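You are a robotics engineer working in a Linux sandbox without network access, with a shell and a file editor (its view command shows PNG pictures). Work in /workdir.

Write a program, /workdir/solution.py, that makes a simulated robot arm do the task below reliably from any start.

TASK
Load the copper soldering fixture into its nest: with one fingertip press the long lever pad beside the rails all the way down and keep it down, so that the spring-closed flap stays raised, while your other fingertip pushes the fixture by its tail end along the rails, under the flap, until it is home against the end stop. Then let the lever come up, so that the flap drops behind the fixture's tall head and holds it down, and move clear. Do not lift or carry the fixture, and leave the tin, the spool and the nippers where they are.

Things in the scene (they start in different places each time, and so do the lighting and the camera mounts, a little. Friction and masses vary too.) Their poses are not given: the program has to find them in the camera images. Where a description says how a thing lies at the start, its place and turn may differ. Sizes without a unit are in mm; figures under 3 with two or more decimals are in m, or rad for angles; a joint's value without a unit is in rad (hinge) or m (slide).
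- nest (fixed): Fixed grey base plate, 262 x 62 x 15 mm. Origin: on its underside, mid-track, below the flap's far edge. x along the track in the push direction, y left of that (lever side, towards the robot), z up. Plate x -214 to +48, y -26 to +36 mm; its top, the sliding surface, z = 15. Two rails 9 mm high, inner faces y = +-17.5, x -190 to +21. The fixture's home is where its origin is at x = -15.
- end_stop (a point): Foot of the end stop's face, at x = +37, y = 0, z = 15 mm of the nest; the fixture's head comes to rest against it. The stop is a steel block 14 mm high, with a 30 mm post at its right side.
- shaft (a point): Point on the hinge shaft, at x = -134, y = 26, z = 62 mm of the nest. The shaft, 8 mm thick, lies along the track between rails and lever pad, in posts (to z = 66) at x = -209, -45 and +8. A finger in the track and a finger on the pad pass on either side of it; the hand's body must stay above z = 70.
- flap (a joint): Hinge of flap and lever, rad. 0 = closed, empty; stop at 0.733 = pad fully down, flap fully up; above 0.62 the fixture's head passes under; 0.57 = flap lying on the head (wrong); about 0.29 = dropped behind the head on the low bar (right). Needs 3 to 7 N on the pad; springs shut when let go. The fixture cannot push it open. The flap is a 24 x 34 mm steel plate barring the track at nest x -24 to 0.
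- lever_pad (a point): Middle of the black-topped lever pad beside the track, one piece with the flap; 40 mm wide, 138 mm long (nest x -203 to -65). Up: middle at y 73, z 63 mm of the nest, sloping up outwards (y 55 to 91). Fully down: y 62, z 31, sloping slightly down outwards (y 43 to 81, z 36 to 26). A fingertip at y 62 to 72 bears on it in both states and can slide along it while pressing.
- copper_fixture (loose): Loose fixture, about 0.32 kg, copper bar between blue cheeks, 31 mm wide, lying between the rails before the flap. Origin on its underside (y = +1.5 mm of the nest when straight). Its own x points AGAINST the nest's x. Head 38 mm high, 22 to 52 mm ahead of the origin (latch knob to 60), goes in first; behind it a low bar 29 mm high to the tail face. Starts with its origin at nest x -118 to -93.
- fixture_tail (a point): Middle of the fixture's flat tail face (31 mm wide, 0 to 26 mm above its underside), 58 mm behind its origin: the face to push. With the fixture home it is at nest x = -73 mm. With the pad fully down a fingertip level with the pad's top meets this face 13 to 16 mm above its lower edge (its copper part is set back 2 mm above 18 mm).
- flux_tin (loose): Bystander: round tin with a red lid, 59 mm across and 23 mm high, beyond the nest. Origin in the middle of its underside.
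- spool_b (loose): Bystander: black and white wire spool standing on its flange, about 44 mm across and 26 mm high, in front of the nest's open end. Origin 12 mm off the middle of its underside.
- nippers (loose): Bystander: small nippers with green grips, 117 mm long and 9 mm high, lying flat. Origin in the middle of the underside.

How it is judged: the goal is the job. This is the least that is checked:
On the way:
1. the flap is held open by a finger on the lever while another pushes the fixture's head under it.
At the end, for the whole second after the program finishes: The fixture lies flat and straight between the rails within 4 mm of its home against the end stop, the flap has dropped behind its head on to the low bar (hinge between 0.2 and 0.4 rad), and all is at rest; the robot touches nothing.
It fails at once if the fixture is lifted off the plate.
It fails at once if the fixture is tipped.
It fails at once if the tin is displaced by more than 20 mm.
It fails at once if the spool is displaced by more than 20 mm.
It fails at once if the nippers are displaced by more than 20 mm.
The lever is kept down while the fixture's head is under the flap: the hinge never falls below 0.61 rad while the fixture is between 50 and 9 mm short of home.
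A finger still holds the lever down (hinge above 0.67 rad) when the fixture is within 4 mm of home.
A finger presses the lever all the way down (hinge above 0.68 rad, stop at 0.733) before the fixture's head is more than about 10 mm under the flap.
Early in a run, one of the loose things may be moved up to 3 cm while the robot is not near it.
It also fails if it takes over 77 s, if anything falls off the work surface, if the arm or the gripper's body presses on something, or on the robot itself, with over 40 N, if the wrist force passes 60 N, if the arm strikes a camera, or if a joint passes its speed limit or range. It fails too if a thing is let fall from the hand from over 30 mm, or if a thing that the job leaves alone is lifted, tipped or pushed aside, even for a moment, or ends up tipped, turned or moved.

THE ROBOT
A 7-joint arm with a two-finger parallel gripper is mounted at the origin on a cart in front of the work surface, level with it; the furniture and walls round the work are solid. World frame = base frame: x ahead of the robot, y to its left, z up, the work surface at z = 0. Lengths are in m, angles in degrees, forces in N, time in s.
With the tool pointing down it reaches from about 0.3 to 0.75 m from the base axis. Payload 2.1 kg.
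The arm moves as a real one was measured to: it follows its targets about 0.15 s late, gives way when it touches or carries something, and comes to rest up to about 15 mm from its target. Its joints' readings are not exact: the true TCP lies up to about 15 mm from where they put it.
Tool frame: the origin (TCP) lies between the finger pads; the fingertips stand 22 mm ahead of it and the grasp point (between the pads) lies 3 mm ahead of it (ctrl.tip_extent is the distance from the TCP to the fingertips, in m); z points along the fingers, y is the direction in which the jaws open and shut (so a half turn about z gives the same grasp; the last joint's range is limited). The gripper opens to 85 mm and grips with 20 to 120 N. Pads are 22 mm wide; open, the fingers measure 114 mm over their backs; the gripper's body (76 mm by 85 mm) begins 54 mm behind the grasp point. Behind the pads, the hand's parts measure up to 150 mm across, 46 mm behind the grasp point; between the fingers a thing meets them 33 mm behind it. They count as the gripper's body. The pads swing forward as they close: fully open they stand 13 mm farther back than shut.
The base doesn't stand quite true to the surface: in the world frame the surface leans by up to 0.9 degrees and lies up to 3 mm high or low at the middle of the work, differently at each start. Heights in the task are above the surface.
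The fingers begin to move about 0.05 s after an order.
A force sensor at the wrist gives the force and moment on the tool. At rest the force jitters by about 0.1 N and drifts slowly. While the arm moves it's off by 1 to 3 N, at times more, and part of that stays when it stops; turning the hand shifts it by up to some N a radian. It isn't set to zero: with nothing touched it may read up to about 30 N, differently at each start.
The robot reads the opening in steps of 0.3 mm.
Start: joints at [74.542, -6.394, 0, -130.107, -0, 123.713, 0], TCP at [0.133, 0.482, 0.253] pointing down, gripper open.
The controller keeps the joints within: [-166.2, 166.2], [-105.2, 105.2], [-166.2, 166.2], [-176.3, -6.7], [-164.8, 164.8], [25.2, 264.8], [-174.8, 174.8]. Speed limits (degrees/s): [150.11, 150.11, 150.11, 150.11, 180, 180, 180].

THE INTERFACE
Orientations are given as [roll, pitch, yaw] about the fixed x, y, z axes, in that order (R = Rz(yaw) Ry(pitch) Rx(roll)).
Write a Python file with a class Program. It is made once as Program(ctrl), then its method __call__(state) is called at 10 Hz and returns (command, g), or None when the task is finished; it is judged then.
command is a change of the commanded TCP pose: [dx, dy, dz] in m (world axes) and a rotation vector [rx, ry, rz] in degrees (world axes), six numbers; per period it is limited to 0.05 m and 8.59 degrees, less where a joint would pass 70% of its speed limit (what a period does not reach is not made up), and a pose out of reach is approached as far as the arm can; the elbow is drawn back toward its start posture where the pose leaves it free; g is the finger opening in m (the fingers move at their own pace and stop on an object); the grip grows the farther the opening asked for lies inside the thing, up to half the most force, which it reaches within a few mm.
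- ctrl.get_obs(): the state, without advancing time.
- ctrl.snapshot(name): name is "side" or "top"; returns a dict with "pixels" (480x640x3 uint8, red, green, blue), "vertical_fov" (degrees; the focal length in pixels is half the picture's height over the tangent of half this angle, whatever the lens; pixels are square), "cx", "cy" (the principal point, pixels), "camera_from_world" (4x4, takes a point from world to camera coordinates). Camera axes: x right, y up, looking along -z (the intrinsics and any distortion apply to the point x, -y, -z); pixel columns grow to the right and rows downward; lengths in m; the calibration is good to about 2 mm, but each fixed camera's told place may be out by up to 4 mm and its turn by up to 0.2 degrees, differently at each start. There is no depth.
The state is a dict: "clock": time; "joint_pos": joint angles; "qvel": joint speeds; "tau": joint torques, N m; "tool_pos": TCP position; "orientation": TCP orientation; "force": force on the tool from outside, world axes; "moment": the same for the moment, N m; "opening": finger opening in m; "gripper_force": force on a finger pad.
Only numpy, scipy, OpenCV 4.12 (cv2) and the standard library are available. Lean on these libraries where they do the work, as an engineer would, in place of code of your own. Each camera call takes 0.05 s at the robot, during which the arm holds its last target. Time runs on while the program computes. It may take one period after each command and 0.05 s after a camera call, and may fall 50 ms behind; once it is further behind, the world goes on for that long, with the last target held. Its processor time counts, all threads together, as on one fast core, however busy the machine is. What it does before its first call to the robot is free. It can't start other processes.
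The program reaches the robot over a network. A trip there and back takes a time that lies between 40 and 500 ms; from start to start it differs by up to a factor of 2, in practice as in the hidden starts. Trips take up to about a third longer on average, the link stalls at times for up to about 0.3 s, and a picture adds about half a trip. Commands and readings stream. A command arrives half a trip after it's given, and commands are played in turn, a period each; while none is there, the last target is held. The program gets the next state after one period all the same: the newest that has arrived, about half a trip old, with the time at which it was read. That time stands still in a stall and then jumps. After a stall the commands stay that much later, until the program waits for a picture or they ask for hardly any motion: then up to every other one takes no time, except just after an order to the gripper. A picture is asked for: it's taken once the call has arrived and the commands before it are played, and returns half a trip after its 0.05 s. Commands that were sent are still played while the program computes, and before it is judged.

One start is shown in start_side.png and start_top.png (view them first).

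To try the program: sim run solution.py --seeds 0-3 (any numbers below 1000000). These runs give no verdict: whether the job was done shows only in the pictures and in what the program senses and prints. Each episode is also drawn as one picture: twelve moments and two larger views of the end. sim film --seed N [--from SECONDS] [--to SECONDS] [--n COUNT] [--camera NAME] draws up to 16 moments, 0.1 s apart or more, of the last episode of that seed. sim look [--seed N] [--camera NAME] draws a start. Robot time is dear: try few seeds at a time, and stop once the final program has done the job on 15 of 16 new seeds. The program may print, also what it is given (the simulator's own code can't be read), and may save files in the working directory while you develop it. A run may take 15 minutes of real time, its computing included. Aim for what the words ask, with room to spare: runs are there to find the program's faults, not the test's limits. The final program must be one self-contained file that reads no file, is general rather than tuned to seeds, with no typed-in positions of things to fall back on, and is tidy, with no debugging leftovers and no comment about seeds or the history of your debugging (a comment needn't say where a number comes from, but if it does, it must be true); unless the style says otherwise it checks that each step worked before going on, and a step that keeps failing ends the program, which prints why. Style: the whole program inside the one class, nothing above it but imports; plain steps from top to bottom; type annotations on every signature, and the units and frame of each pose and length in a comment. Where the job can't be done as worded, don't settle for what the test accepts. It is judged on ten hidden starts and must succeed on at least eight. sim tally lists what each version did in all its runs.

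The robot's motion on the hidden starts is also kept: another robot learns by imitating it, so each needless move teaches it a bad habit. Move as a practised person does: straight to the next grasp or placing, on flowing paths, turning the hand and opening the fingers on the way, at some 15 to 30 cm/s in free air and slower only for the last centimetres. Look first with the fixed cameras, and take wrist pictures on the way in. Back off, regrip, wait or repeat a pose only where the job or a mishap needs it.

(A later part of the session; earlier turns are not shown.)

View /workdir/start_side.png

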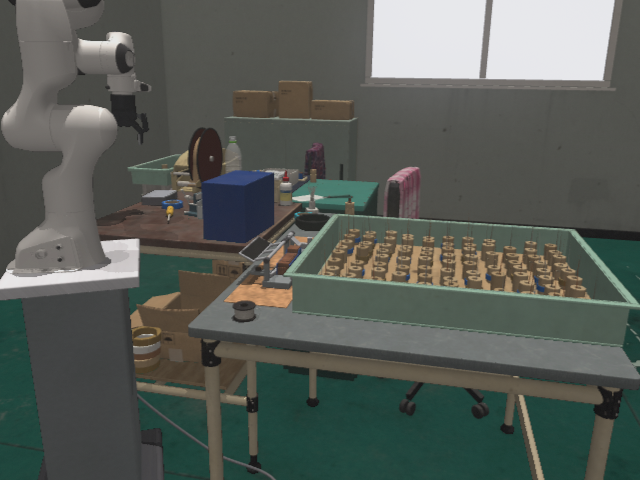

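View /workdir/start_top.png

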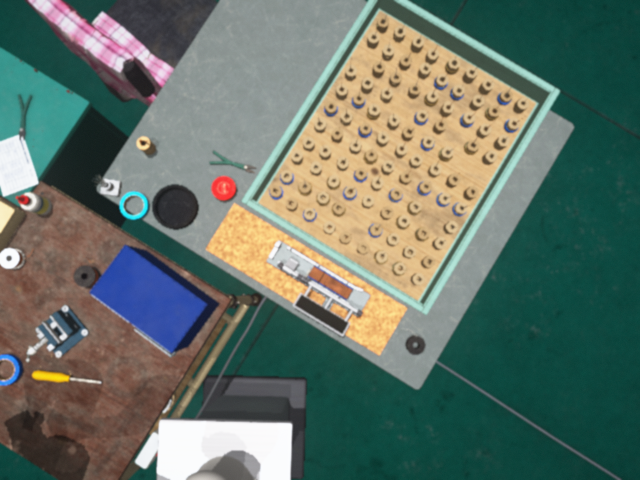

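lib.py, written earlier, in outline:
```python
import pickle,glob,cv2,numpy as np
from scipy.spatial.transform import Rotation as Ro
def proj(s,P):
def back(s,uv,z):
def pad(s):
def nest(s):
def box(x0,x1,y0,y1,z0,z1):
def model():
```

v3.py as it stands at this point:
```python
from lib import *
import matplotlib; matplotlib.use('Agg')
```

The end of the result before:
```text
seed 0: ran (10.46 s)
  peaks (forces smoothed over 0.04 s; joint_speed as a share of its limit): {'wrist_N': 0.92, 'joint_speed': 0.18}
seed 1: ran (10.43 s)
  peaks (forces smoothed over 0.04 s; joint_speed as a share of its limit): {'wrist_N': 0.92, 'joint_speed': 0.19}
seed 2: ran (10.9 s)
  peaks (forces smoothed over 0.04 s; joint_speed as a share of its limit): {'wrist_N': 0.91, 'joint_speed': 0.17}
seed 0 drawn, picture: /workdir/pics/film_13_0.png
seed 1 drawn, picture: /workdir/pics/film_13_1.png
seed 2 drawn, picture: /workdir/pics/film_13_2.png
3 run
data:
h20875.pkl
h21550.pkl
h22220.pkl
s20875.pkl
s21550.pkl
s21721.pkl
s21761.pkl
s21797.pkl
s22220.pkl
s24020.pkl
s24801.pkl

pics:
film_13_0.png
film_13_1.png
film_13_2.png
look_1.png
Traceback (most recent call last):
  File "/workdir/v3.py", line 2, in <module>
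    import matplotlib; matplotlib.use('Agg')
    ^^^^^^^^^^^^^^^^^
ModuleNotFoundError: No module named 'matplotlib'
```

```bash
cd /workdir; cat > v3.py <<'E'
from lib import *
np.set_printoptions(suppress=True,precision=1,linewidth=200)
rows=[]
for f in sorted(glob.glob('data/h*.pkl')):
    d=pickle.load(open(f,'rb'));o,R=d['o'],d['R']
    row=[]
    for p in d['pics'][1:]:
        st=p['st'];Rt=Ro.from_euler('xyz',st['orientation'],degrees=True).as_matrix();t=st['tool_pos']
        print(R.T@(t-o)*1e3,st['orientation'],st['opening'],st['joint_pos'])
        w=st['opening']*500
        sg=[(t+Rt@a,t+Rt@b) for a,b in box(-11,11,w,w+7,-18,20)+box(-11,11,-w-7,-w,-18,20)]
        row.append(draw(p['top'],sg,proj(p['top'],t)[0],88,88,3));row.append(draw(p['side'],sg,proj(p['side'],t+[0,0,.02])[0],66,66,4))
    rows.append(np.hstack(row))
cv2.imwrite('t.png',np.vstack(rows))
for l in d['log']: print(round(l['clock'],2),R.T@(l['cmd']-o)*1e3,R.T@(l['tool_pos']-l['cmd'])*1e3,R.T@l['force'],l['orientation'])
E
python3 v3.py
```

View /workdir/t.png

View /workdir/pics/film_13_0.png

```text
[-192.4   36.   192. ] [-178.9    0.8   55.5] 0.057969 [  -4.4   -4.3  -22.4 -137.    -3.1  131.8  -80.1]
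[-191.5   36.2  115.6] [-178.8    0.5   55.5] 0.057969 [ -15.     4.8  -11.8 -140.     1.1  143.4  -83.1]
[-192.    36.5  191.9] [-178.7    0.7   60.7] 0.057969 [  -6.8   -0.5  -22.4 -132.8   -1.2  131.   -89.1]
[-190.6   36.3  115. ] [-178.7    0.1   60.7] 0.057969 [ -17.6    8.   -11.5 -135.7    2.4  142.2  -91.6]
[-192.1   36.5  191.9] [-178.7    0.7   59.2] 0.057969 [  -7.3   -0.9  -22.6 -133.2   -1.3  131.1  -88.2]
[-190.6   36.2  115.4] [-178.7    0.2   59.2] 0.057969 [ -18.2    7.7  -11.6 -136.     2.3  142.2  -90.8]
0.0 [291.  661.9 250.9] [-0.4  1.6  0. ] [-3.7 -3.  -2.1] [180.    0.3  74.5]
0.72 [292.3 657.1 250.9] [-1.7  6.4  0. ] [-3.7 -2.9 -2. ] [180.    0.3  74.5]
0.82 [294.2 649.4 250.9] [-3.6 14.2  0. ] [-3.6 -2.8 -2.1] [180.    0.3  74.5]
0.91 [296.6 638.7 250.9] [-6.  24.8 -0. ] [-3.6 -2.9 -2.3] [180.    0.3  74.5]
1.0 [299.2 625.3 250.9] [-8.6 38.2 -0. ] [-3.7 -2.9 -1.8] [180.    0.3  74.5]
1.11 [301.9 609.3 250.9] [-11.1  53.5   0. ] [-3.8 -2.  -2.3] [-180.     0.3   74.5]
1.22 [304.4 590.9 250.9] [-12.4  67.1   0. ] [-3.8 -1.9 -2. ] [-180.     0.3   74. ]
1.3 [306.3 570.1 250.9] [-12.5  80.4   0. ] [-3.9 -1.9 -1. ] [-179.9    0.3   73.6]
1.42 [307.4 547.3 250.9] [-10.4  88.6  -0. ] [-3.3 -3.  -2.2] [-179.8    0.3   73.2]
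1.51 [307.5 522.5 250.9] [-7.8 99.7 -0. ] [-3.5 -2.3 -1.8] [-179.7    0.3   72.8]
1.62 [306.1 496.1 250.8] [ -3.6 107.7  -0. ] [-2.9 -1.  -3.1] [-179.6    0.2   72.5]
1.72 [303.2 468.2 250.8] [  1.6 116.   -0. ] [-4.2 -2.  -2.4] [-179.6    0.2   72.1]
1.81 [298.5 439.2 250.7] [  7.8 124.9  -0. ] [-2.9 -1.5 -1.1] [-179.6    0.2   71.8]
1.92 [291.7 409.3 250.5] [ 15.3 128.8  -0. ] [-3.3 -2.5 -1.2] [-179.6    0.2   71.3]
2.02 [282.9 378.9 250.3] [ 23.6 133.3   0. ] [-3.6 -2.1 -2.6] [-179.6    0.2   70.9]
2.11 [271.8 348.4 250. ] [ 32.9 138.8   0.2] [-3.2 -1.7 -2.3] [-179.5    0.2   70.5]
2.22 [258.5 318.  249.5] [ 42.2 138.3   0.3] [-2.6 -3.3 -3.1] [-179.5    0.2   70. ]
2.32 [242.9 288.1 248.9] [ 52.  138.6   0.7] [-2.4 -3.4 -1.5] [-179.5    0.2   69.5]
2.41 [225.1 259.  248.1] [ 62.6 140.    1.2] [-3.9 -3.2 -1.4] [-179.5    0.2   69. ]
2.51 [205.3 231.  247.1] [ 72.6 137.4   1.8] [-2.4 -1.9 -1.3] [-179.4    0.2   68.4]
2.62 [183.7 204.5 245.8] [ 81.1 130.8   2.7] [-2.5 -3.2 -0.3] [-179.4    0.2   67.9]
2.71 [160.4 179.6 244.3] [ 91.1 128.    3.8] [-4.5 -3.8 -1.5] [-179.4    0.2   67.4]
2.8 [135.7 156.6 242.4] [100.7 123.9   5.3] [-3.9 -2.7 -0.5] [-179.3    0.2   66.8]
2.91 [109.9 135.6 240.2] [107.3 115.2   7. ] [-4.  -2.8 -2.3] [-179.2    0.2   66.2]
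3.02 [ 83.4 116.7 237.6] [112.6 105.9   9.1] [-3.4 -2.8 -2.7] [-179.2    0.2   65.7]
3.12 [ 56.4 100.  234.7] [117.3  96.9  11.5] [-3.5 -3.9 -1.7] [-179.1    0.2   65.1]
3.22 [ 29.3  85.5 231.5] [119.9  87.   13.8] [-2.8 -3.5 -2.9] [-179.     0.2   64.5]
3.3 [  2.5  73.2 227.9] [125.5  80.6  16.2] [-3.  -2.6 -2.7] [-178.9    0.2   64.1]
3.42 [-23.6  62.9 224.1] [121.6  67.1  17.8] [-2.8 -4.1 -0.9] [-178.8    0.2   63.4]
3.49 [-48.9  54.5 220. ] [127.   61.8  19.8] [-4.2 -3.1 -3.1] [-178.8    0.2   63.1]
3.62 [-72.9  47.9 215.9] [117.3  48.3  20. ] [-3.7 -3.6 -3.3] [-178.7    0.2   62.4]
3.72 [-95.3  42.8 211.7] [112.6  39.8  20.8] [-3.5 -3.2 -2.1] [-178.7    0.2   62. ]
3.82 [-115.9   39.1  207.5] [106.4  32.2  21.4] [-3.3 -3.8 -2.5] [-178.7    0.2   61.5]
3.92 [-134.4   36.6  203.5] [98.9 25.4 21.6] [-4.1 -1.5 -3.5] [-178.8    0.2   61.1]
4.02 [-150.7   34.9  199.8] [90.1 19.7 21.3] [-3.8 -2.4 -2.9] [-178.8    0.3   60.8]
4.12 [-164.3   33.9  196.5] [80.2 14.9 20.4] [-3.9 -3.6 -1.4] [-178.8    0.4   60.5]
4.21 [-175.3   33.3  193.8] [70.9 11.4 19.3] [-4.  -3.6 -2.1] [-178.8    0.5   60.2]
4.32 [-183.4   33.1  191.7] [57.   8.3 16.9] [-3.9 -3.8 -2.4] [-178.8    0.7   60. ]
4.42 [-188.3   33.   190.4] [43.9  6.3 14.3] [-4.2 -3.4 -1.7] [-178.8    0.8   59.8]
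4.51 [-190.   33.  190.] [31.2  5.2 11.4] [-3.6 -2.6 -1.8] [-178.8    0.8   59.6]
4.62 [-190.   33.  190.] [16.9  4.3  7.9] [-3.9 -3.1 -1.8] [-178.8    0.8   59.4]
4.71 [-190.   33.  190.] [7.6 4.  5.5] [-4.8 -3.9 -2.5] [-178.7    0.8   59.2]
4.82 [-190.   33.  190.] [0.5 3.8 3.4] [-4.1 -2.7 -2.3] [-178.7    0.7   59.2]
4.92 [-190.   33.  190.] [-2.7  3.7  2.3] [-4.2 -2.7 -2.4] [-178.7    0.7   59.1]
5.02 [-190.   33.  190.] [-3.1  3.5  1.9] [-4.3 -2.8 -2. ] [-178.7    0.7   59.1]
5.09 [-190.   33.  190.] [-2.4  3.5  1.9] [-3.9 -2.6 -1.9] [-178.7    0.7   59.2]
5.2 [-190.   33.  190.] [-1.7  3.5  2. ] [-3.6 -2.7 -1.9] [-178.7    0.7   59.3]
5.32 [-190.   33.  190.] [-1.8  3.5  2.1] [-3.8 -2.7 -1.7] [-178.7    0.7   59.2]
5.42 [-190.   33.  181.] [-2.   3.4 11.1] [-3.8 -2.8 -2. ] [-178.7    0.7   59.2]
6.23 [-190.   33.  172.] [-2.1  3.5 19.9] [-3.9 -2.6 -2.1] [-178.7    0.7   59.2]
6.35 [-190.   33.  163.] [-2.1  3.5 28.9] [-4.1 -2.6 -2. ] [-178.7    0.7   59.2]
6.45 [-190.   33.  154.] [-2.1  3.5 37.9] [-4.  -2.6 -1.8] [-178.7    0.7   59.2]
6.55 [-190.   33.  145.] [-1.8  3.6 44.6] [-3.4 -2.6 -0.7] [-178.8    0.6   59.2]
6.63 [-190.   33.  136.] [-1.6  4.4 47.4] [-4.  -3.1 -1.2] [-178.8    0.5   59.2]
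6.73 [-190.   33.  127.] [-1.7  5.2 46. ] [-5.  -2.9 -1.2] [-178.7    0.6   59.2]
6.85 [-190.   33.  118.] [-1.7  5.1 42.6] [-3.6 -2.5 -2.7] [-178.6    0.6   59.2]
6.95 [-190.   33.  118.] [-1.7  4.7 33. ] [-4.2 -1.8 -1.8] [-178.6    0.7   59.2]
7.04 [-190.   33.  118.] [-1.7  4.4 24.9] [-3.4 -2.9 -2.4] [-178.6    0.7   59.3]
7.15 [-190.   33.  118.] [-1.8  4.2 16.5] [-3.2 -2.2 -1.8] [-178.6    0.7   59.3]
7.25 [-190.   33.  118.] [-1.7  4.2  9. ] [-4.2 -2.8 -2. ] [-178.6    0.6   59.3]
7.35 [-190.   33.  118.] [-1.8  4.3  1.7] [-4.7 -2.2 -2.5] [-178.6    0.7   59.3]
7.45 [-190.   33.  118.] [-1.8  3.9 -1.5] [-3.8 -2.8 -2.4] [-178.6    0.7   59.3]
7.54 [-190.   33.  118.] [-1.7  3.5 -1.7] [-4.1 -2.5 -2.1] [-178.7    0.7   59.3]
7.64 [-190.   33.  118.] [-1.7  3.3 -1.8] [-4.1 -2.6 -1.8] [-178.7    0.6   59.3]
7.75 [-190.   33.  118.] [-1.6  3.3 -1.9] [-4.2 -2.8 -1.7] [-178.7    0.5   59.2]
7.85 [-190.   33.  118.] [-1.4  3.3 -2.1] [-3.9 -2.5 -1.9] [-178.7    0.5   59.2]
7.95 [-190.   33.  118.] [-1.2  3.2 -2.2] [-3.9 -3.  -1.8] [-178.7    0.4   59.2]
8.82 [-190.   33.  118.] [-0.6  3.2 -2.6] [-4.2 -2.7 -1.7] [-178.7    0.2   59.2]
```

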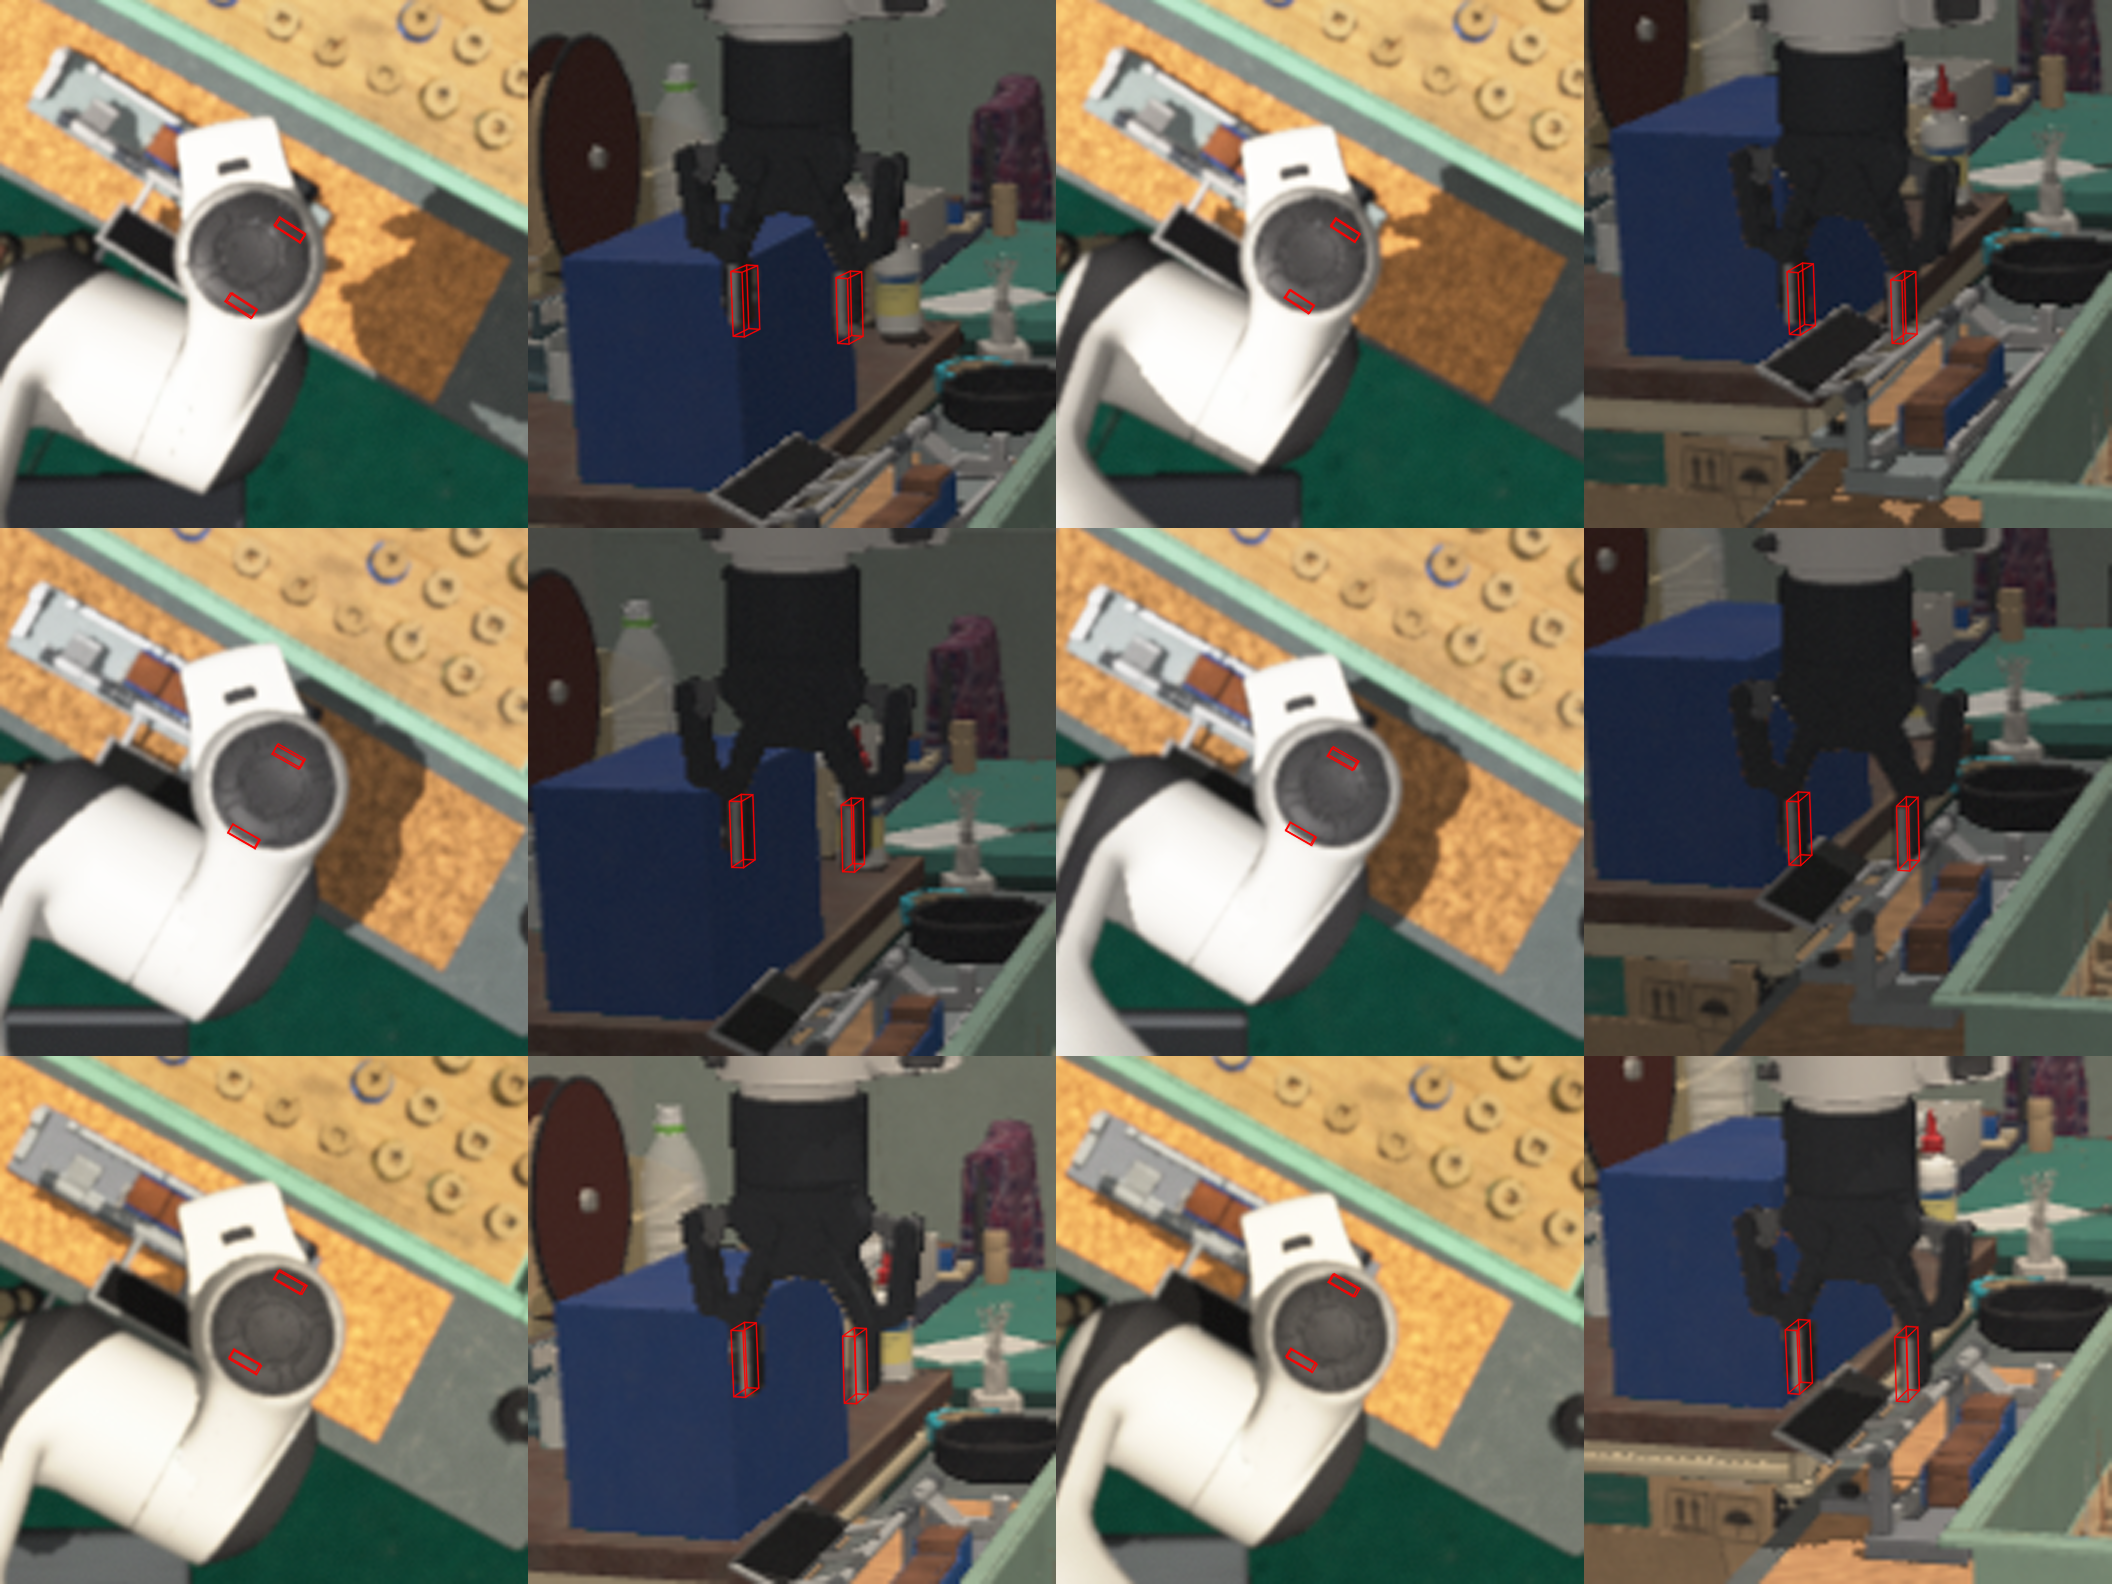

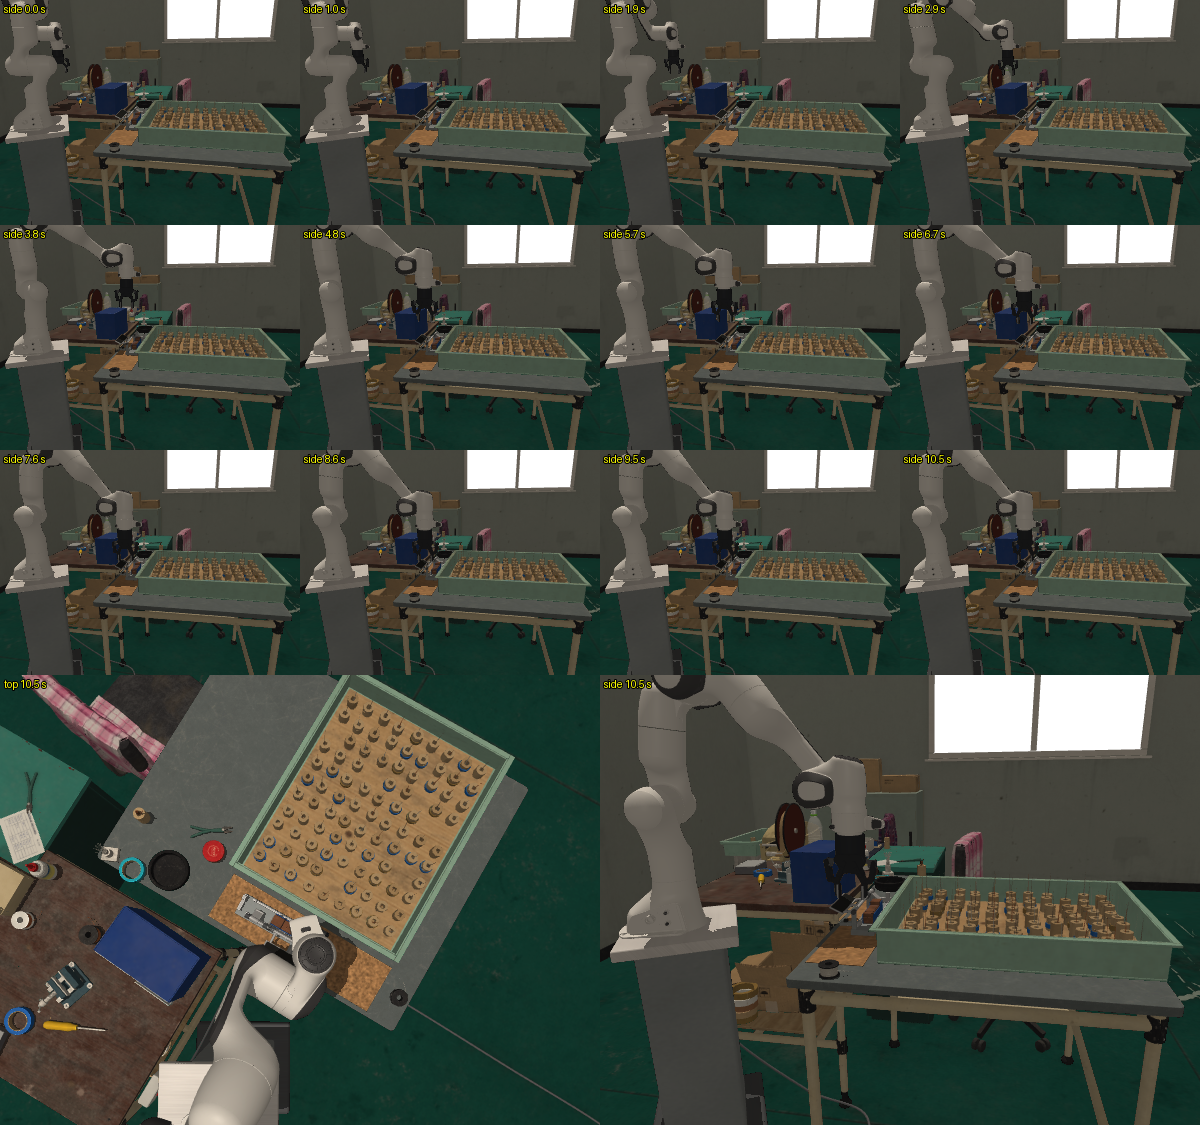

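```bash
cd /workdir; cat > v4.py <<'E'
from lib import *
np.set_printoptions(suppress=True,precision=1,linewidth=200)
rows=[];r2=[]
for f in sorted(glob.glob('data/h*.pkl')):
    d=pickle.load(open(f,'rb'));o,R=d['o'],d['R']
    p=d['pics'][2]
    st=p['st'];Rt=Ro.from_euler('xyz',st['orientation'],degrees=True).as_matrix();t=st['tool_pos']
    sg=[(t+Rt@[0,-.01,-h],t+Rt@[0,.01,-h]) for h in (0,.05,.1,.15,.2,.25,.3,.35)]
    rows.append(draw(p['side'],sg,proj(p['side'],t+[0,0,.16])[0],45,100,7))
    im=draw(p['side'],[],proj(p['side'],t+[0,0,.05])[0],45,50,7)
    r2.append(np.clip(im.astype(float)*2.5,0,255).astype(np.uint8))
    u=proj(p['top'],t+Rt@[0,0,-.34])[0].astype(int); print(p['top']['pixels'][u[1],u[0]-28:u[0]+28,1])
cv2.imwrite('t.png',np.vstack([np.hstack(rows),np.hstack(r2)]))
E
python3 v4.py
```

View /workdir/t.png

```text
[ 27  27  30  60 132 196 232 237 201 137 118 130 132 120 108  90  78  76  77  79  77  79  79  78  80  81  81  84  83  83  84  85  84  84  88  85  82  90  96  87  80  75  71  68  61  65 101 139 132
 111 101  95  92  88  88  90]
[ 56 115 164 183 195 212 219 185 125  92  92  96  97  99  94  93  89  80  73  75  76  77  78  79  78  79  81  81  83  83  86  87  89  91  91  87  83  83  82  81  78  75  75  74  72  81 129 169 158
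 124  92  72  70  74  74  69]
[108 113 119 136 165 167 120  79  70  75  81  85  90  87  78  75  76  82  86  87  86  88  89  92  93  94  96  96  98  97  97  95  96  89  82  85  87  79  73  76  76  72  69  82 143 200 200 181 178
 176 171 169 174 183 183 180]
```

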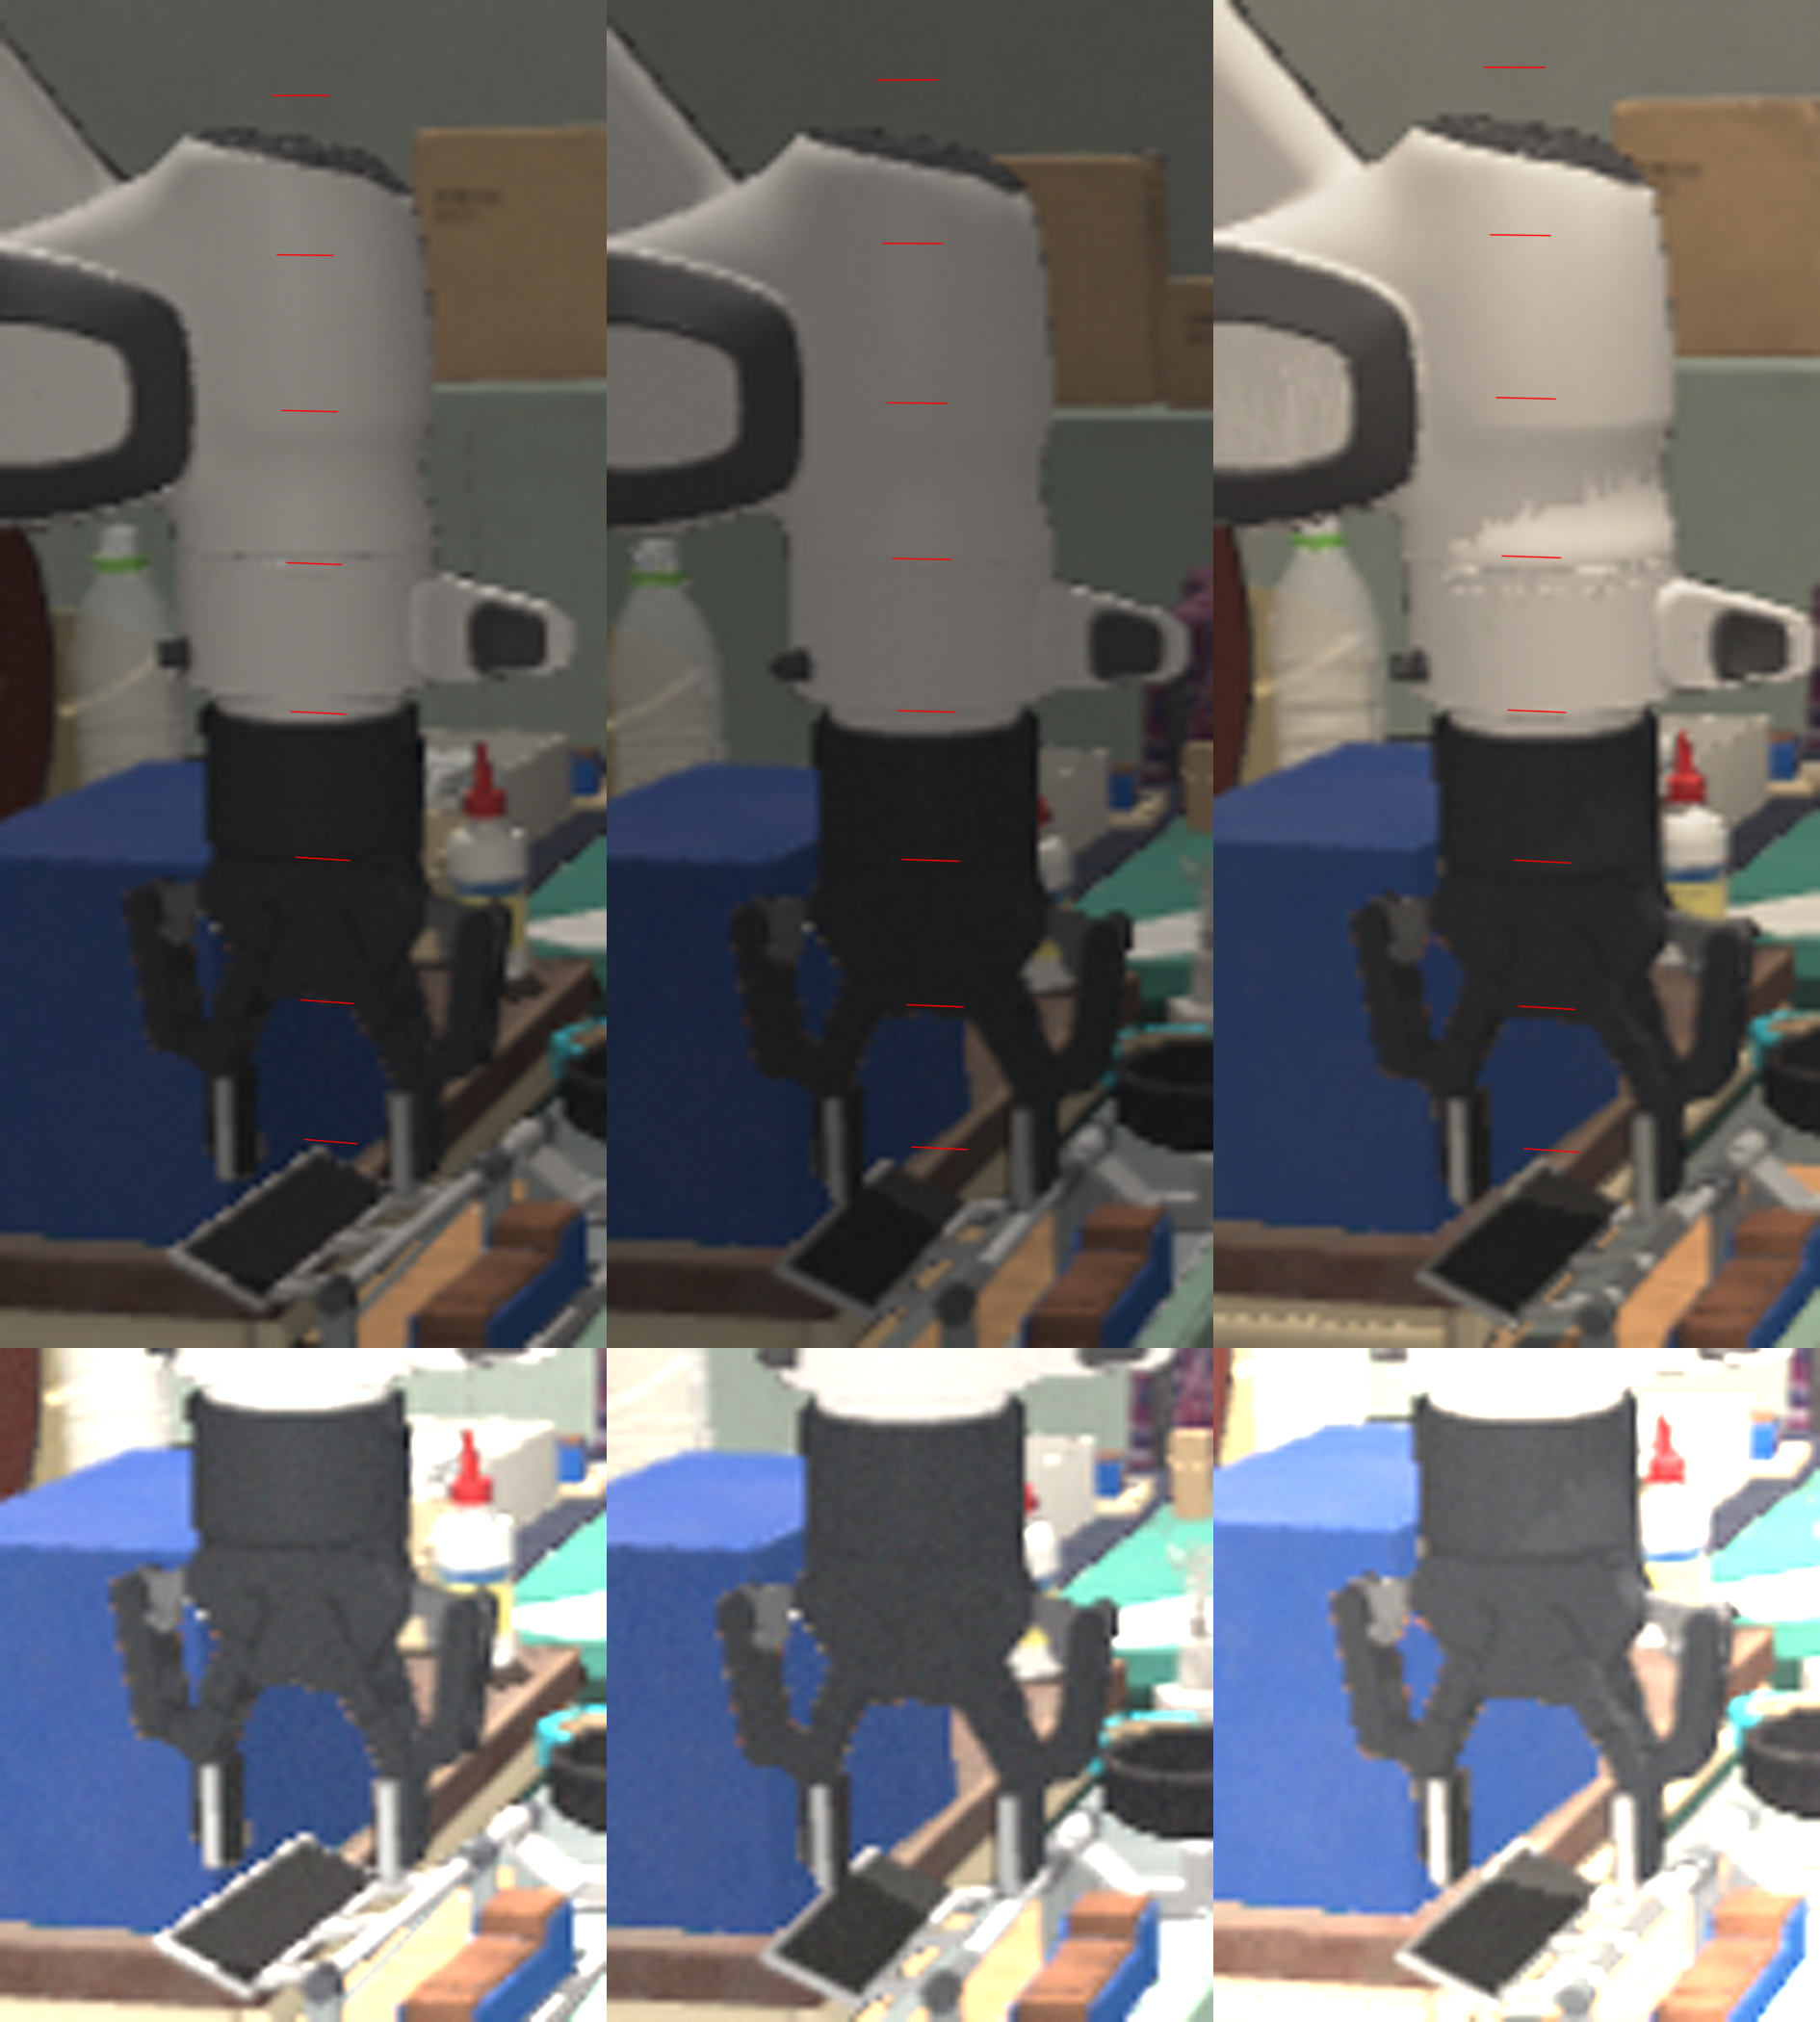

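```bash
cd /workdir; cat > solution.py <<'E'
from collections.abc import Generator
from typing import Any

import cv2
import numpy as np
from scipy.spatial.transform import Rotation


class Program:
    """Holds the lever down with one fingertip while the other pushes the fixture home.

    Lengths are in m, angles in rad, forces in N and times in s. Nest frame: x along the
    push, y towards the lever, z up. The hand's place is that of "the tips": the point
    midway between the two fingertips.
    """

    Order = tuple[np.ndarray, float]  # pose change (world, m and degrees), opening (m)
    Steps = Generator[Order, None, Any]
    Picture = dict[str, Any]

    class Failure(Exception):
        """A step did not work."""

    PERIOD = 0.1
    TRIES = 3

    # The nest (nest frame, m).
    SHAFT = np.array([-0.134, 0.026, 0.062])
    PAD_UP = np.array([-0.134, 0.073, 0.063])  # middle of the pad with the hinge at 0
    PAD_SLOPE = 0.47  # rad, with the hinge at 0
    PAD_SIZE = (0.138, 0.040)
    PAD_BLACK_SIZE = (0.130, 0.032)
    PAD_DOWN_Z = 0.0305  # under the finger
    HEAD_TOP_Z = 0.053
    HOME_X = -0.015  # of the fixture's origin
    HEAD_AHEAD = 0.052  # of the fixture's origin
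    TAIL_BEHIND = 0.058

    # The hand (tool frame, m).
    OPENING = 0.058
    FINGER_HALF_WIDTH = 0.011
    FINGER_THICKNESS = 0.0066
    FINGER_LENGTH = 0.037
    CAP_HEIGHT = 0.330  # from the TCP back to the dark round cap on top of the wrist
    CAP_RADIUS = 0.0345

    # The path of the tips (nest frame, m).
    TIPS_Y = 0.034  # one finger mid-track, the other on the pad
    HOVER_Z = 0.095
    CLEAR_Z = 0.140
    TAIL_GAP = 0.011  # between finger and tail on the way down

    # ------------------------------------------------------------------ seeing

    @staticmethod
    def focal_length(picture: Picture) -> float:
        """In pixels."""
        return picture["pixels"].shape[0] / 2 / np.tan(np.radians(picture["vertical_fov"]) / 2)

    def project(self, picture: Picture, points: np.ndarray) -> np.ndarray:
        """Pixels (column, row) of points (world, m)."""
        pose = picture["camera_from_world"]
        seen = points @ pose[:3, :3].T + pose[:3, 3]
        slopes = seen[..., :2] / seen[..., 2:] * [-1, 1]
        return self.focal_length(picture) * slopes + [picture["cx"], picture["cy"]]

    def unproject(self, picture: Picture, pixels: np.ndarray, height: float) -> np.ndarray:
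        """Points (world, m) at a height (world, m) that are seen at pixels (column, row)."""
        pose = np.linalg.inv(picture["camera_from_world"])
        slopes = (pixels - [picture["cx"], picture["cy"]]) / self.focal_length(picture) * [1, -1]
        rays = np.c_[slopes, -np.ones(len(slopes))] @ pose[:3, :3].T
        return pose[:3, 3] + rays * (height - pose[2, 3]) / rays[:, 2:]

    def match(self, picture: Picture, shapes: list[tuple[np.ndarray, int]], reach: int,
              guess: np.ndarray) -> tuple[np.ndarray, float]:
        """Finds a light and dark pattern within `reach` pixels of its expected place plus `guess`.

        The pattern is polygons (world, m) painted in turn, 1 for light and 0 for dark.
        Returns its shift from the expected place (pixels) and the correlation there.
        """
        zoom = 4
        outlines = [self.project(picture, corners) + guess for corners, _ in shapes]
        corner = np.floor(np.vstack(outlines).min(axis=0)) - 1
        size = (np.ceil(np.vstack(outlines).max(axis=0)) + 2 - corner).astype(int)
        pattern = np.zeros(size[::-1] * zoom, np.float32)
        mask = np.zeros_like(pattern)
        for outline, (_, shade) in zip(outlines, shapes):
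            polygon = [np.round((outline - corner) * zoom * 16).astype(np.int32)]
            cv2.fillPoly(pattern, polygon, shade, shift=4)
            cv2.fillPoly(mask, polygon, 1, shift=4)
        to_window = np.c_[np.eye(2), reach - corner] * zoom
        window = cv2.warpAffine(picture["pixels"], to_window, tuple((size + 2 * reach) * zoom))
        brightness = np.log1p(window.astype(np.float32).mean(axis=2))
        scores = cv2.matchTemplate(brightness, pattern, cv2.TM_CCOEFF_NORMED, mask=mask)
        _, score, _, best = cv2.minMaxLoc(np.nan_to_num(scores, posinf=0, neginf=0))
        return guess + np.array(best) / zoom - reach, score

    @staticmethod
    def rectangle(middle: np.ndarray, length: np.ndarray, width: np.ndarray) -> np.ndarray:
        """Corners of the rectangle with this middle and these sides (any one frame, m)."""
        return middle + np.array([[1, 1], [1, -1], [-1, -1], [-1, 1]]) / 2 @ [length, width]

    def pad_pattern(self, hinge: float) -> list[tuple[np.ndarray, int]]:
        """The pad's light rim and black top (world, m) at a hinge angle (rad)."""
        middle = self.SHAFT + Rotation.from_euler("x", -hinge).apply(self.PAD_UP - self.SHAFT)
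        along, across, _ = Rotation.from_euler("x", self.PAD_SLOPE - hinge).as_matrix().T
        return [(self.to_world(self.rectangle(middle, length * along, width * across)), shade)
                for (length, width), shade in ((self.PAD_SIZE, 1), (self.PAD_BLACK_SIZE, 0))]

    def to_world(self, points: np.ndarray) -> np.ndarray:
        """From the nest frame (m) to the world frame (m)."""
        return self.nest_origin + points @ self.nest_axes.T

    def find_fixture(self, top: Picture) -> float | None:
        """The x of the fixture's origin (nest, m), from the front edge of its copper head."""
        xs, ys = np.arange(-0.205, 0.045, 0.0005), np.arange(-0.007, 0.007, 0.002)
        track = np.stack(np.broadcast_arrays(xs, ys[:, None], self.HEAD_TOP_Z), axis=-1)
        pixels = self.project(top, self.to_world(track)).astype(np.float32)
        red, green, _ = cv2.remap(top["pixels"], pixels, None, cv2.INTER_LINEAR).mean(axis=0).T
        copper = (red > 1.35 * green).astype(np.uint8)
        copper = cv2.morphologyEx(copper, cv2.MORPH_OPEN, np.ones(21, np.uint8), borderValue=0)
        if not copper.any():
            return None
        return xs[np.flatnonzero(copper)[-1]] - self.HEAD_AHEAD

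    def find_nest(self, top: Picture) -> None:
        """Sets the nest's pose (world, m) from its black pad and the fixture beside it."""
        wanted = np.array(self.PAD_BLACK_SIZE) * [1, np.cos(self.PAD_SLOPE)]
        brightness = cv2.cvtColor(top["pixels"], cv2.COLOR_RGB2HSV)[..., 2]
        candidates = []
        for level in range(45, 150, 15):
            dark = (brightness < level).astype(np.uint8)
            _, labels, stats, _ = cv2.connectedComponentsWithStats(dark, connectivity=4)
            for label in np.flatnonzero(abs(stats[:, cv2.CC_STAT_AREA] - 750) < 400):
                pixels = cv2.findNonZero((labels == label).astype(np.uint8))[:, 0]
                points = self.unproject(top, pixels, self.PAD_UP[2])
                spread, axes = np.linalg.eigh(np.cov(points[:, :2].T))
                misfit = np.linalg.norm(np.sqrt(12 * spread[::-1]) - wanted)
                if misfit < 0.012:
                    candidates.append((misfit, points.mean(axis=0), axes[:, 1]))
        for _, middle, (dx, dy) in sorted(candidates, key=lambda candidate: candidate[0]):
            for yaw in np.arctan2(dy, dx) + np.array([0, np.pi]):
                self.nest_axes = Rotation.from_euler("z", yaw).as_matrix()
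                self.nest_origin = middle - self.nest_axes @ self.PAD_UP
                if self.find_fixture(top) is not None:
                    return
        raise self.Failure("no lever pad with the fixture beside it in the top picture")

    def measure_hand_error(self, top: Picture, side: Picture) -> np.ndarray:
        """Where the hand is seen less where the joints put it (nest, m).

        Each camera compares the hand with the nest, so its own mounting error drops out.
        """
        tcp = self.state["tool_pos"]
        x, y, z = Rotation.from_euler("xyz", self.state["orientation"], degrees=True).as_matrix().T

        cap = tcp - self.CAP_HEIGHT * z
        angles = np.linspace(0, 2 * np.pi, 36, endpoint=False)
        circle = np.outer(np.cos(angles), x) + np.outer(np.sin(angles), y)
        pattern = [(cap + (self.CAP_RADIUS + 0.005) * circle, 1), (cap + self.CAP_RADIUS * circle, 0)]
        cap_shift, cap_score = self.match(top, pattern, 17, np.zeros(2))

        # The fingers' edges that face the side camera are light strips on the black hand.
        facing = -x * np.sign(side["camera_from_world"][2, :3] @ -x)
        edges = tcp + self.FINGER_HALF_WIDTH * facing + (self.ctrl.tip_extent - self.FINGER_LENGTH / 2) * z
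        pattern = []
        for sign in (-1, 1):
            strip = edges + sign * (self.state["opening"] + self.FINGER_THICKNESS) / 2 * y
            pattern += [
                (self.rectangle(strip - 0.005 * z, (self.FINGER_LENGTH + 0.010) * z, 0.015 * y), 0),
                (self.rectangle(strip, self.FINGER_LENGTH * z, self.FINGER_THICKNESS * y), 1)]
        finger_shift, finger_score = self.match(side, pattern, 11, self.side_shift)
        print("scores", cap_score, finger_score, cap_shift, finger_shift, self.side_shift)
        if min(cap_score, finger_score) < 0.5:
            raise self.Failure("the cameras do not show the hand clearly")

        # Least squares in pixels; the cap is far from the tips and so counts for less.
        rows, shifts = [], []
        for picture, point, shift, weight in ((top, cap, cap_shift, 0.3),
                                              (side, edges, finger_shift - self.side_shift, 1.0)):
            nudged = self.project(picture, point + 0.001 * self.nest_axes.T)
            rows.append(weight * (nudged - self.project(picture, point)).T / 0.001)
            shifts.append(weight * shift)
        e = np.linalg.lstsq(np.vstack(rows), np.hstack(shifts), rcond=None)[0]
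        print("cap only", np.linalg.solve(rows[0][:, :2], shifts[0] - rows[0][:, 2] * e[2]) * 1e3, "fused", e * 1e3)
        return e
E
cat > v5.py <<'E'
from lib import *
import time,types
from solution import Program
np.set_printoptions(suppress=True,precision=2,linewidth=200)
P=Program();P.ctrl=types.SimpleNamespace(tip_extent=.022)
for f in sorted(glob.glob('data/s*.pkl')):
    d=pickle.load(open(f,'rb'));t=time.process_time();P.find_nest(d['top']);t1=time.process_time()
    print(f,P.nest_origin*1e3,np.degrees(np.arctan2(P.nest_axes[1,0],P.nest_axes[0,0])).round(2),P.find_fixture(d['top']),P.match(d['top'],P.pad_pattern(0),4,np.zeros(2)),P.match(d['side'],P.pad_pattern(0),9,np.zeros(2)),round(t1-t,3),round(time.process_time()-t1,3))
for f in sorted(glob.glob('data/h*.pkl')):
    d=pickle.load(open(f,'rb'));p=d['pics'][0];P.find_nest(p['top']);P.side_shift,_=P.match(p['side'],P.pad_pattern(0),9,np.zeros(2))
    print(f,[P.find_fixture(p['top']) for p in d['pics']])
    for p in d['pics'][1:]:
        P.state=p['st'];t=time.process_time();P.measure_hand_error(p['top'],p['side']);print(time.process_time()-t)
E
python3 v5.py
```

```text
data/s20875.pkl [564.19 -79.25   0.  ] 56.15 -0.11249999999999985 (array([0., 0.]), 0.8307122588157654) (array([-1.75, -2.  ]), 0.8611931204795837) 0.111 0.025
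data/s21550.pkl [561.25 -95.79   0.  ] 61.25 -0.10599999999999984 (array([-0.25, -0.25]), 0.8446831107139587) (array([-1.25, -1.75]), 0.8754764199256897) 0.033 0.017
data/s21721.pkl [ 557.33 -101.83    0.  ] 56.58 -0.09799999999999984 (array([0., 0.]), 0.8315011858940125) (array([ 1.5, -2.5]), 0.848211944103241) 0.035 0.017
data/s21761.pkl [ 530.5  -157.05    0.  ] 57.37 -0.10099999999999984 (array([0., 0.]), 0.8294040560722351) (array([0.75, 2.  ]), 0.8574490547180176) 0.033 0.016
data/s21797.pkl [ 538.47 -159.12    0.  ] 56.05 -0.11699999999999985 (array([0., 0.]), 0.8204585313796997) (array([-0.75, -1.75]), 0.8811518549919128) 0.036 0.017
data/s22220.pkl [ 560.18 -103.85    0.  ] 59.63 -0.10449999999999984 (array([ 0.  , -0.25]), 0.8415912985801697) (array([ 3.5, -1. ]), 0.8626136779785156) 0.039 0.016
data/s24020.pkl [ 548.36 -130.37    0.  ] 62.64 -0.09949999999999984 (array([0., 0.]), 0.8536486029624939) (array([-2.  , -1.25]), 0.89237380027771) 0.036 0.015
data/s24801.pkl [605.13 -32.13   0.  ] 58.61 -0.10249999999999984 (array([0., 0.]), 0.8523045182228088) (array([ 1. , -3.5]), 0.826065182685852) 0.037 0.016
data/h20875.pkl [np.float64(-0.11249999999999985), np.float64(-0.11249999999999985), np.float64(-0.11249999999999985)]
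scores 0.7579488754272461 0.8006961941719055 [-0.25 -3.  ] [-1.   -3.25] [-1.75 -2.  ]
cap only [ 2.9  -3.96] fused [ 1.94 -1.67  2.6 ]
0.02376829700000016
scores 0.758211612701416 0.7771261930465698 [-0.25 -2.75] [-1.25 -3.5 ] [-1.75 -2.  ]
cap only [ 2.89 -3.9 ] fused [ 1.77 -1.21  3.24]
0.02255583700000008
data/h21550.pkl [np.float64(-0.10599999999999984), np.float64(-0.10549999999999984), np.float64(-0.10549999999999984)]
scores 0.8193548917770386 0.5548620820045471 [-1.25 -2.75] [ 0.   -1.75] [-1.25 -1.75]
cap only [ 3.83 -2.86] fused [ 3.6  -2.03 -0.73]
0.022848066999999972
scores 0.811731219291687 0.6295841336250305 [-1.25 -2.25] [-0.5  -1.75] [-1.25 -1.75]
cap only [ 3.72 -2.33] fused [ 3.36 -1.03 -0.88]
0.02178156600000003
data/h22220.pkl [np.float64(-0.10449999999999984), np.float64(-0.10449999999999984), np.float64(-0.10449999999999984)]
scores 0.8553475737571716 0.6413794755935669 [-3.   0.5] [ 1.5  -1.75] [ 3.5 -1. ]
cap only [3.82 3.01] fused [3.09 5.21 0.82]
0.02238919699999986
scores 0.8564268946647644 0.6557742357254028 [-2.75  0.75] [ 1.25 -2.  ] [ 3.5 -1. ]
cap only [3.56 3.41] fused [2.78 5.77 1.29]
0.02166438699999995
```

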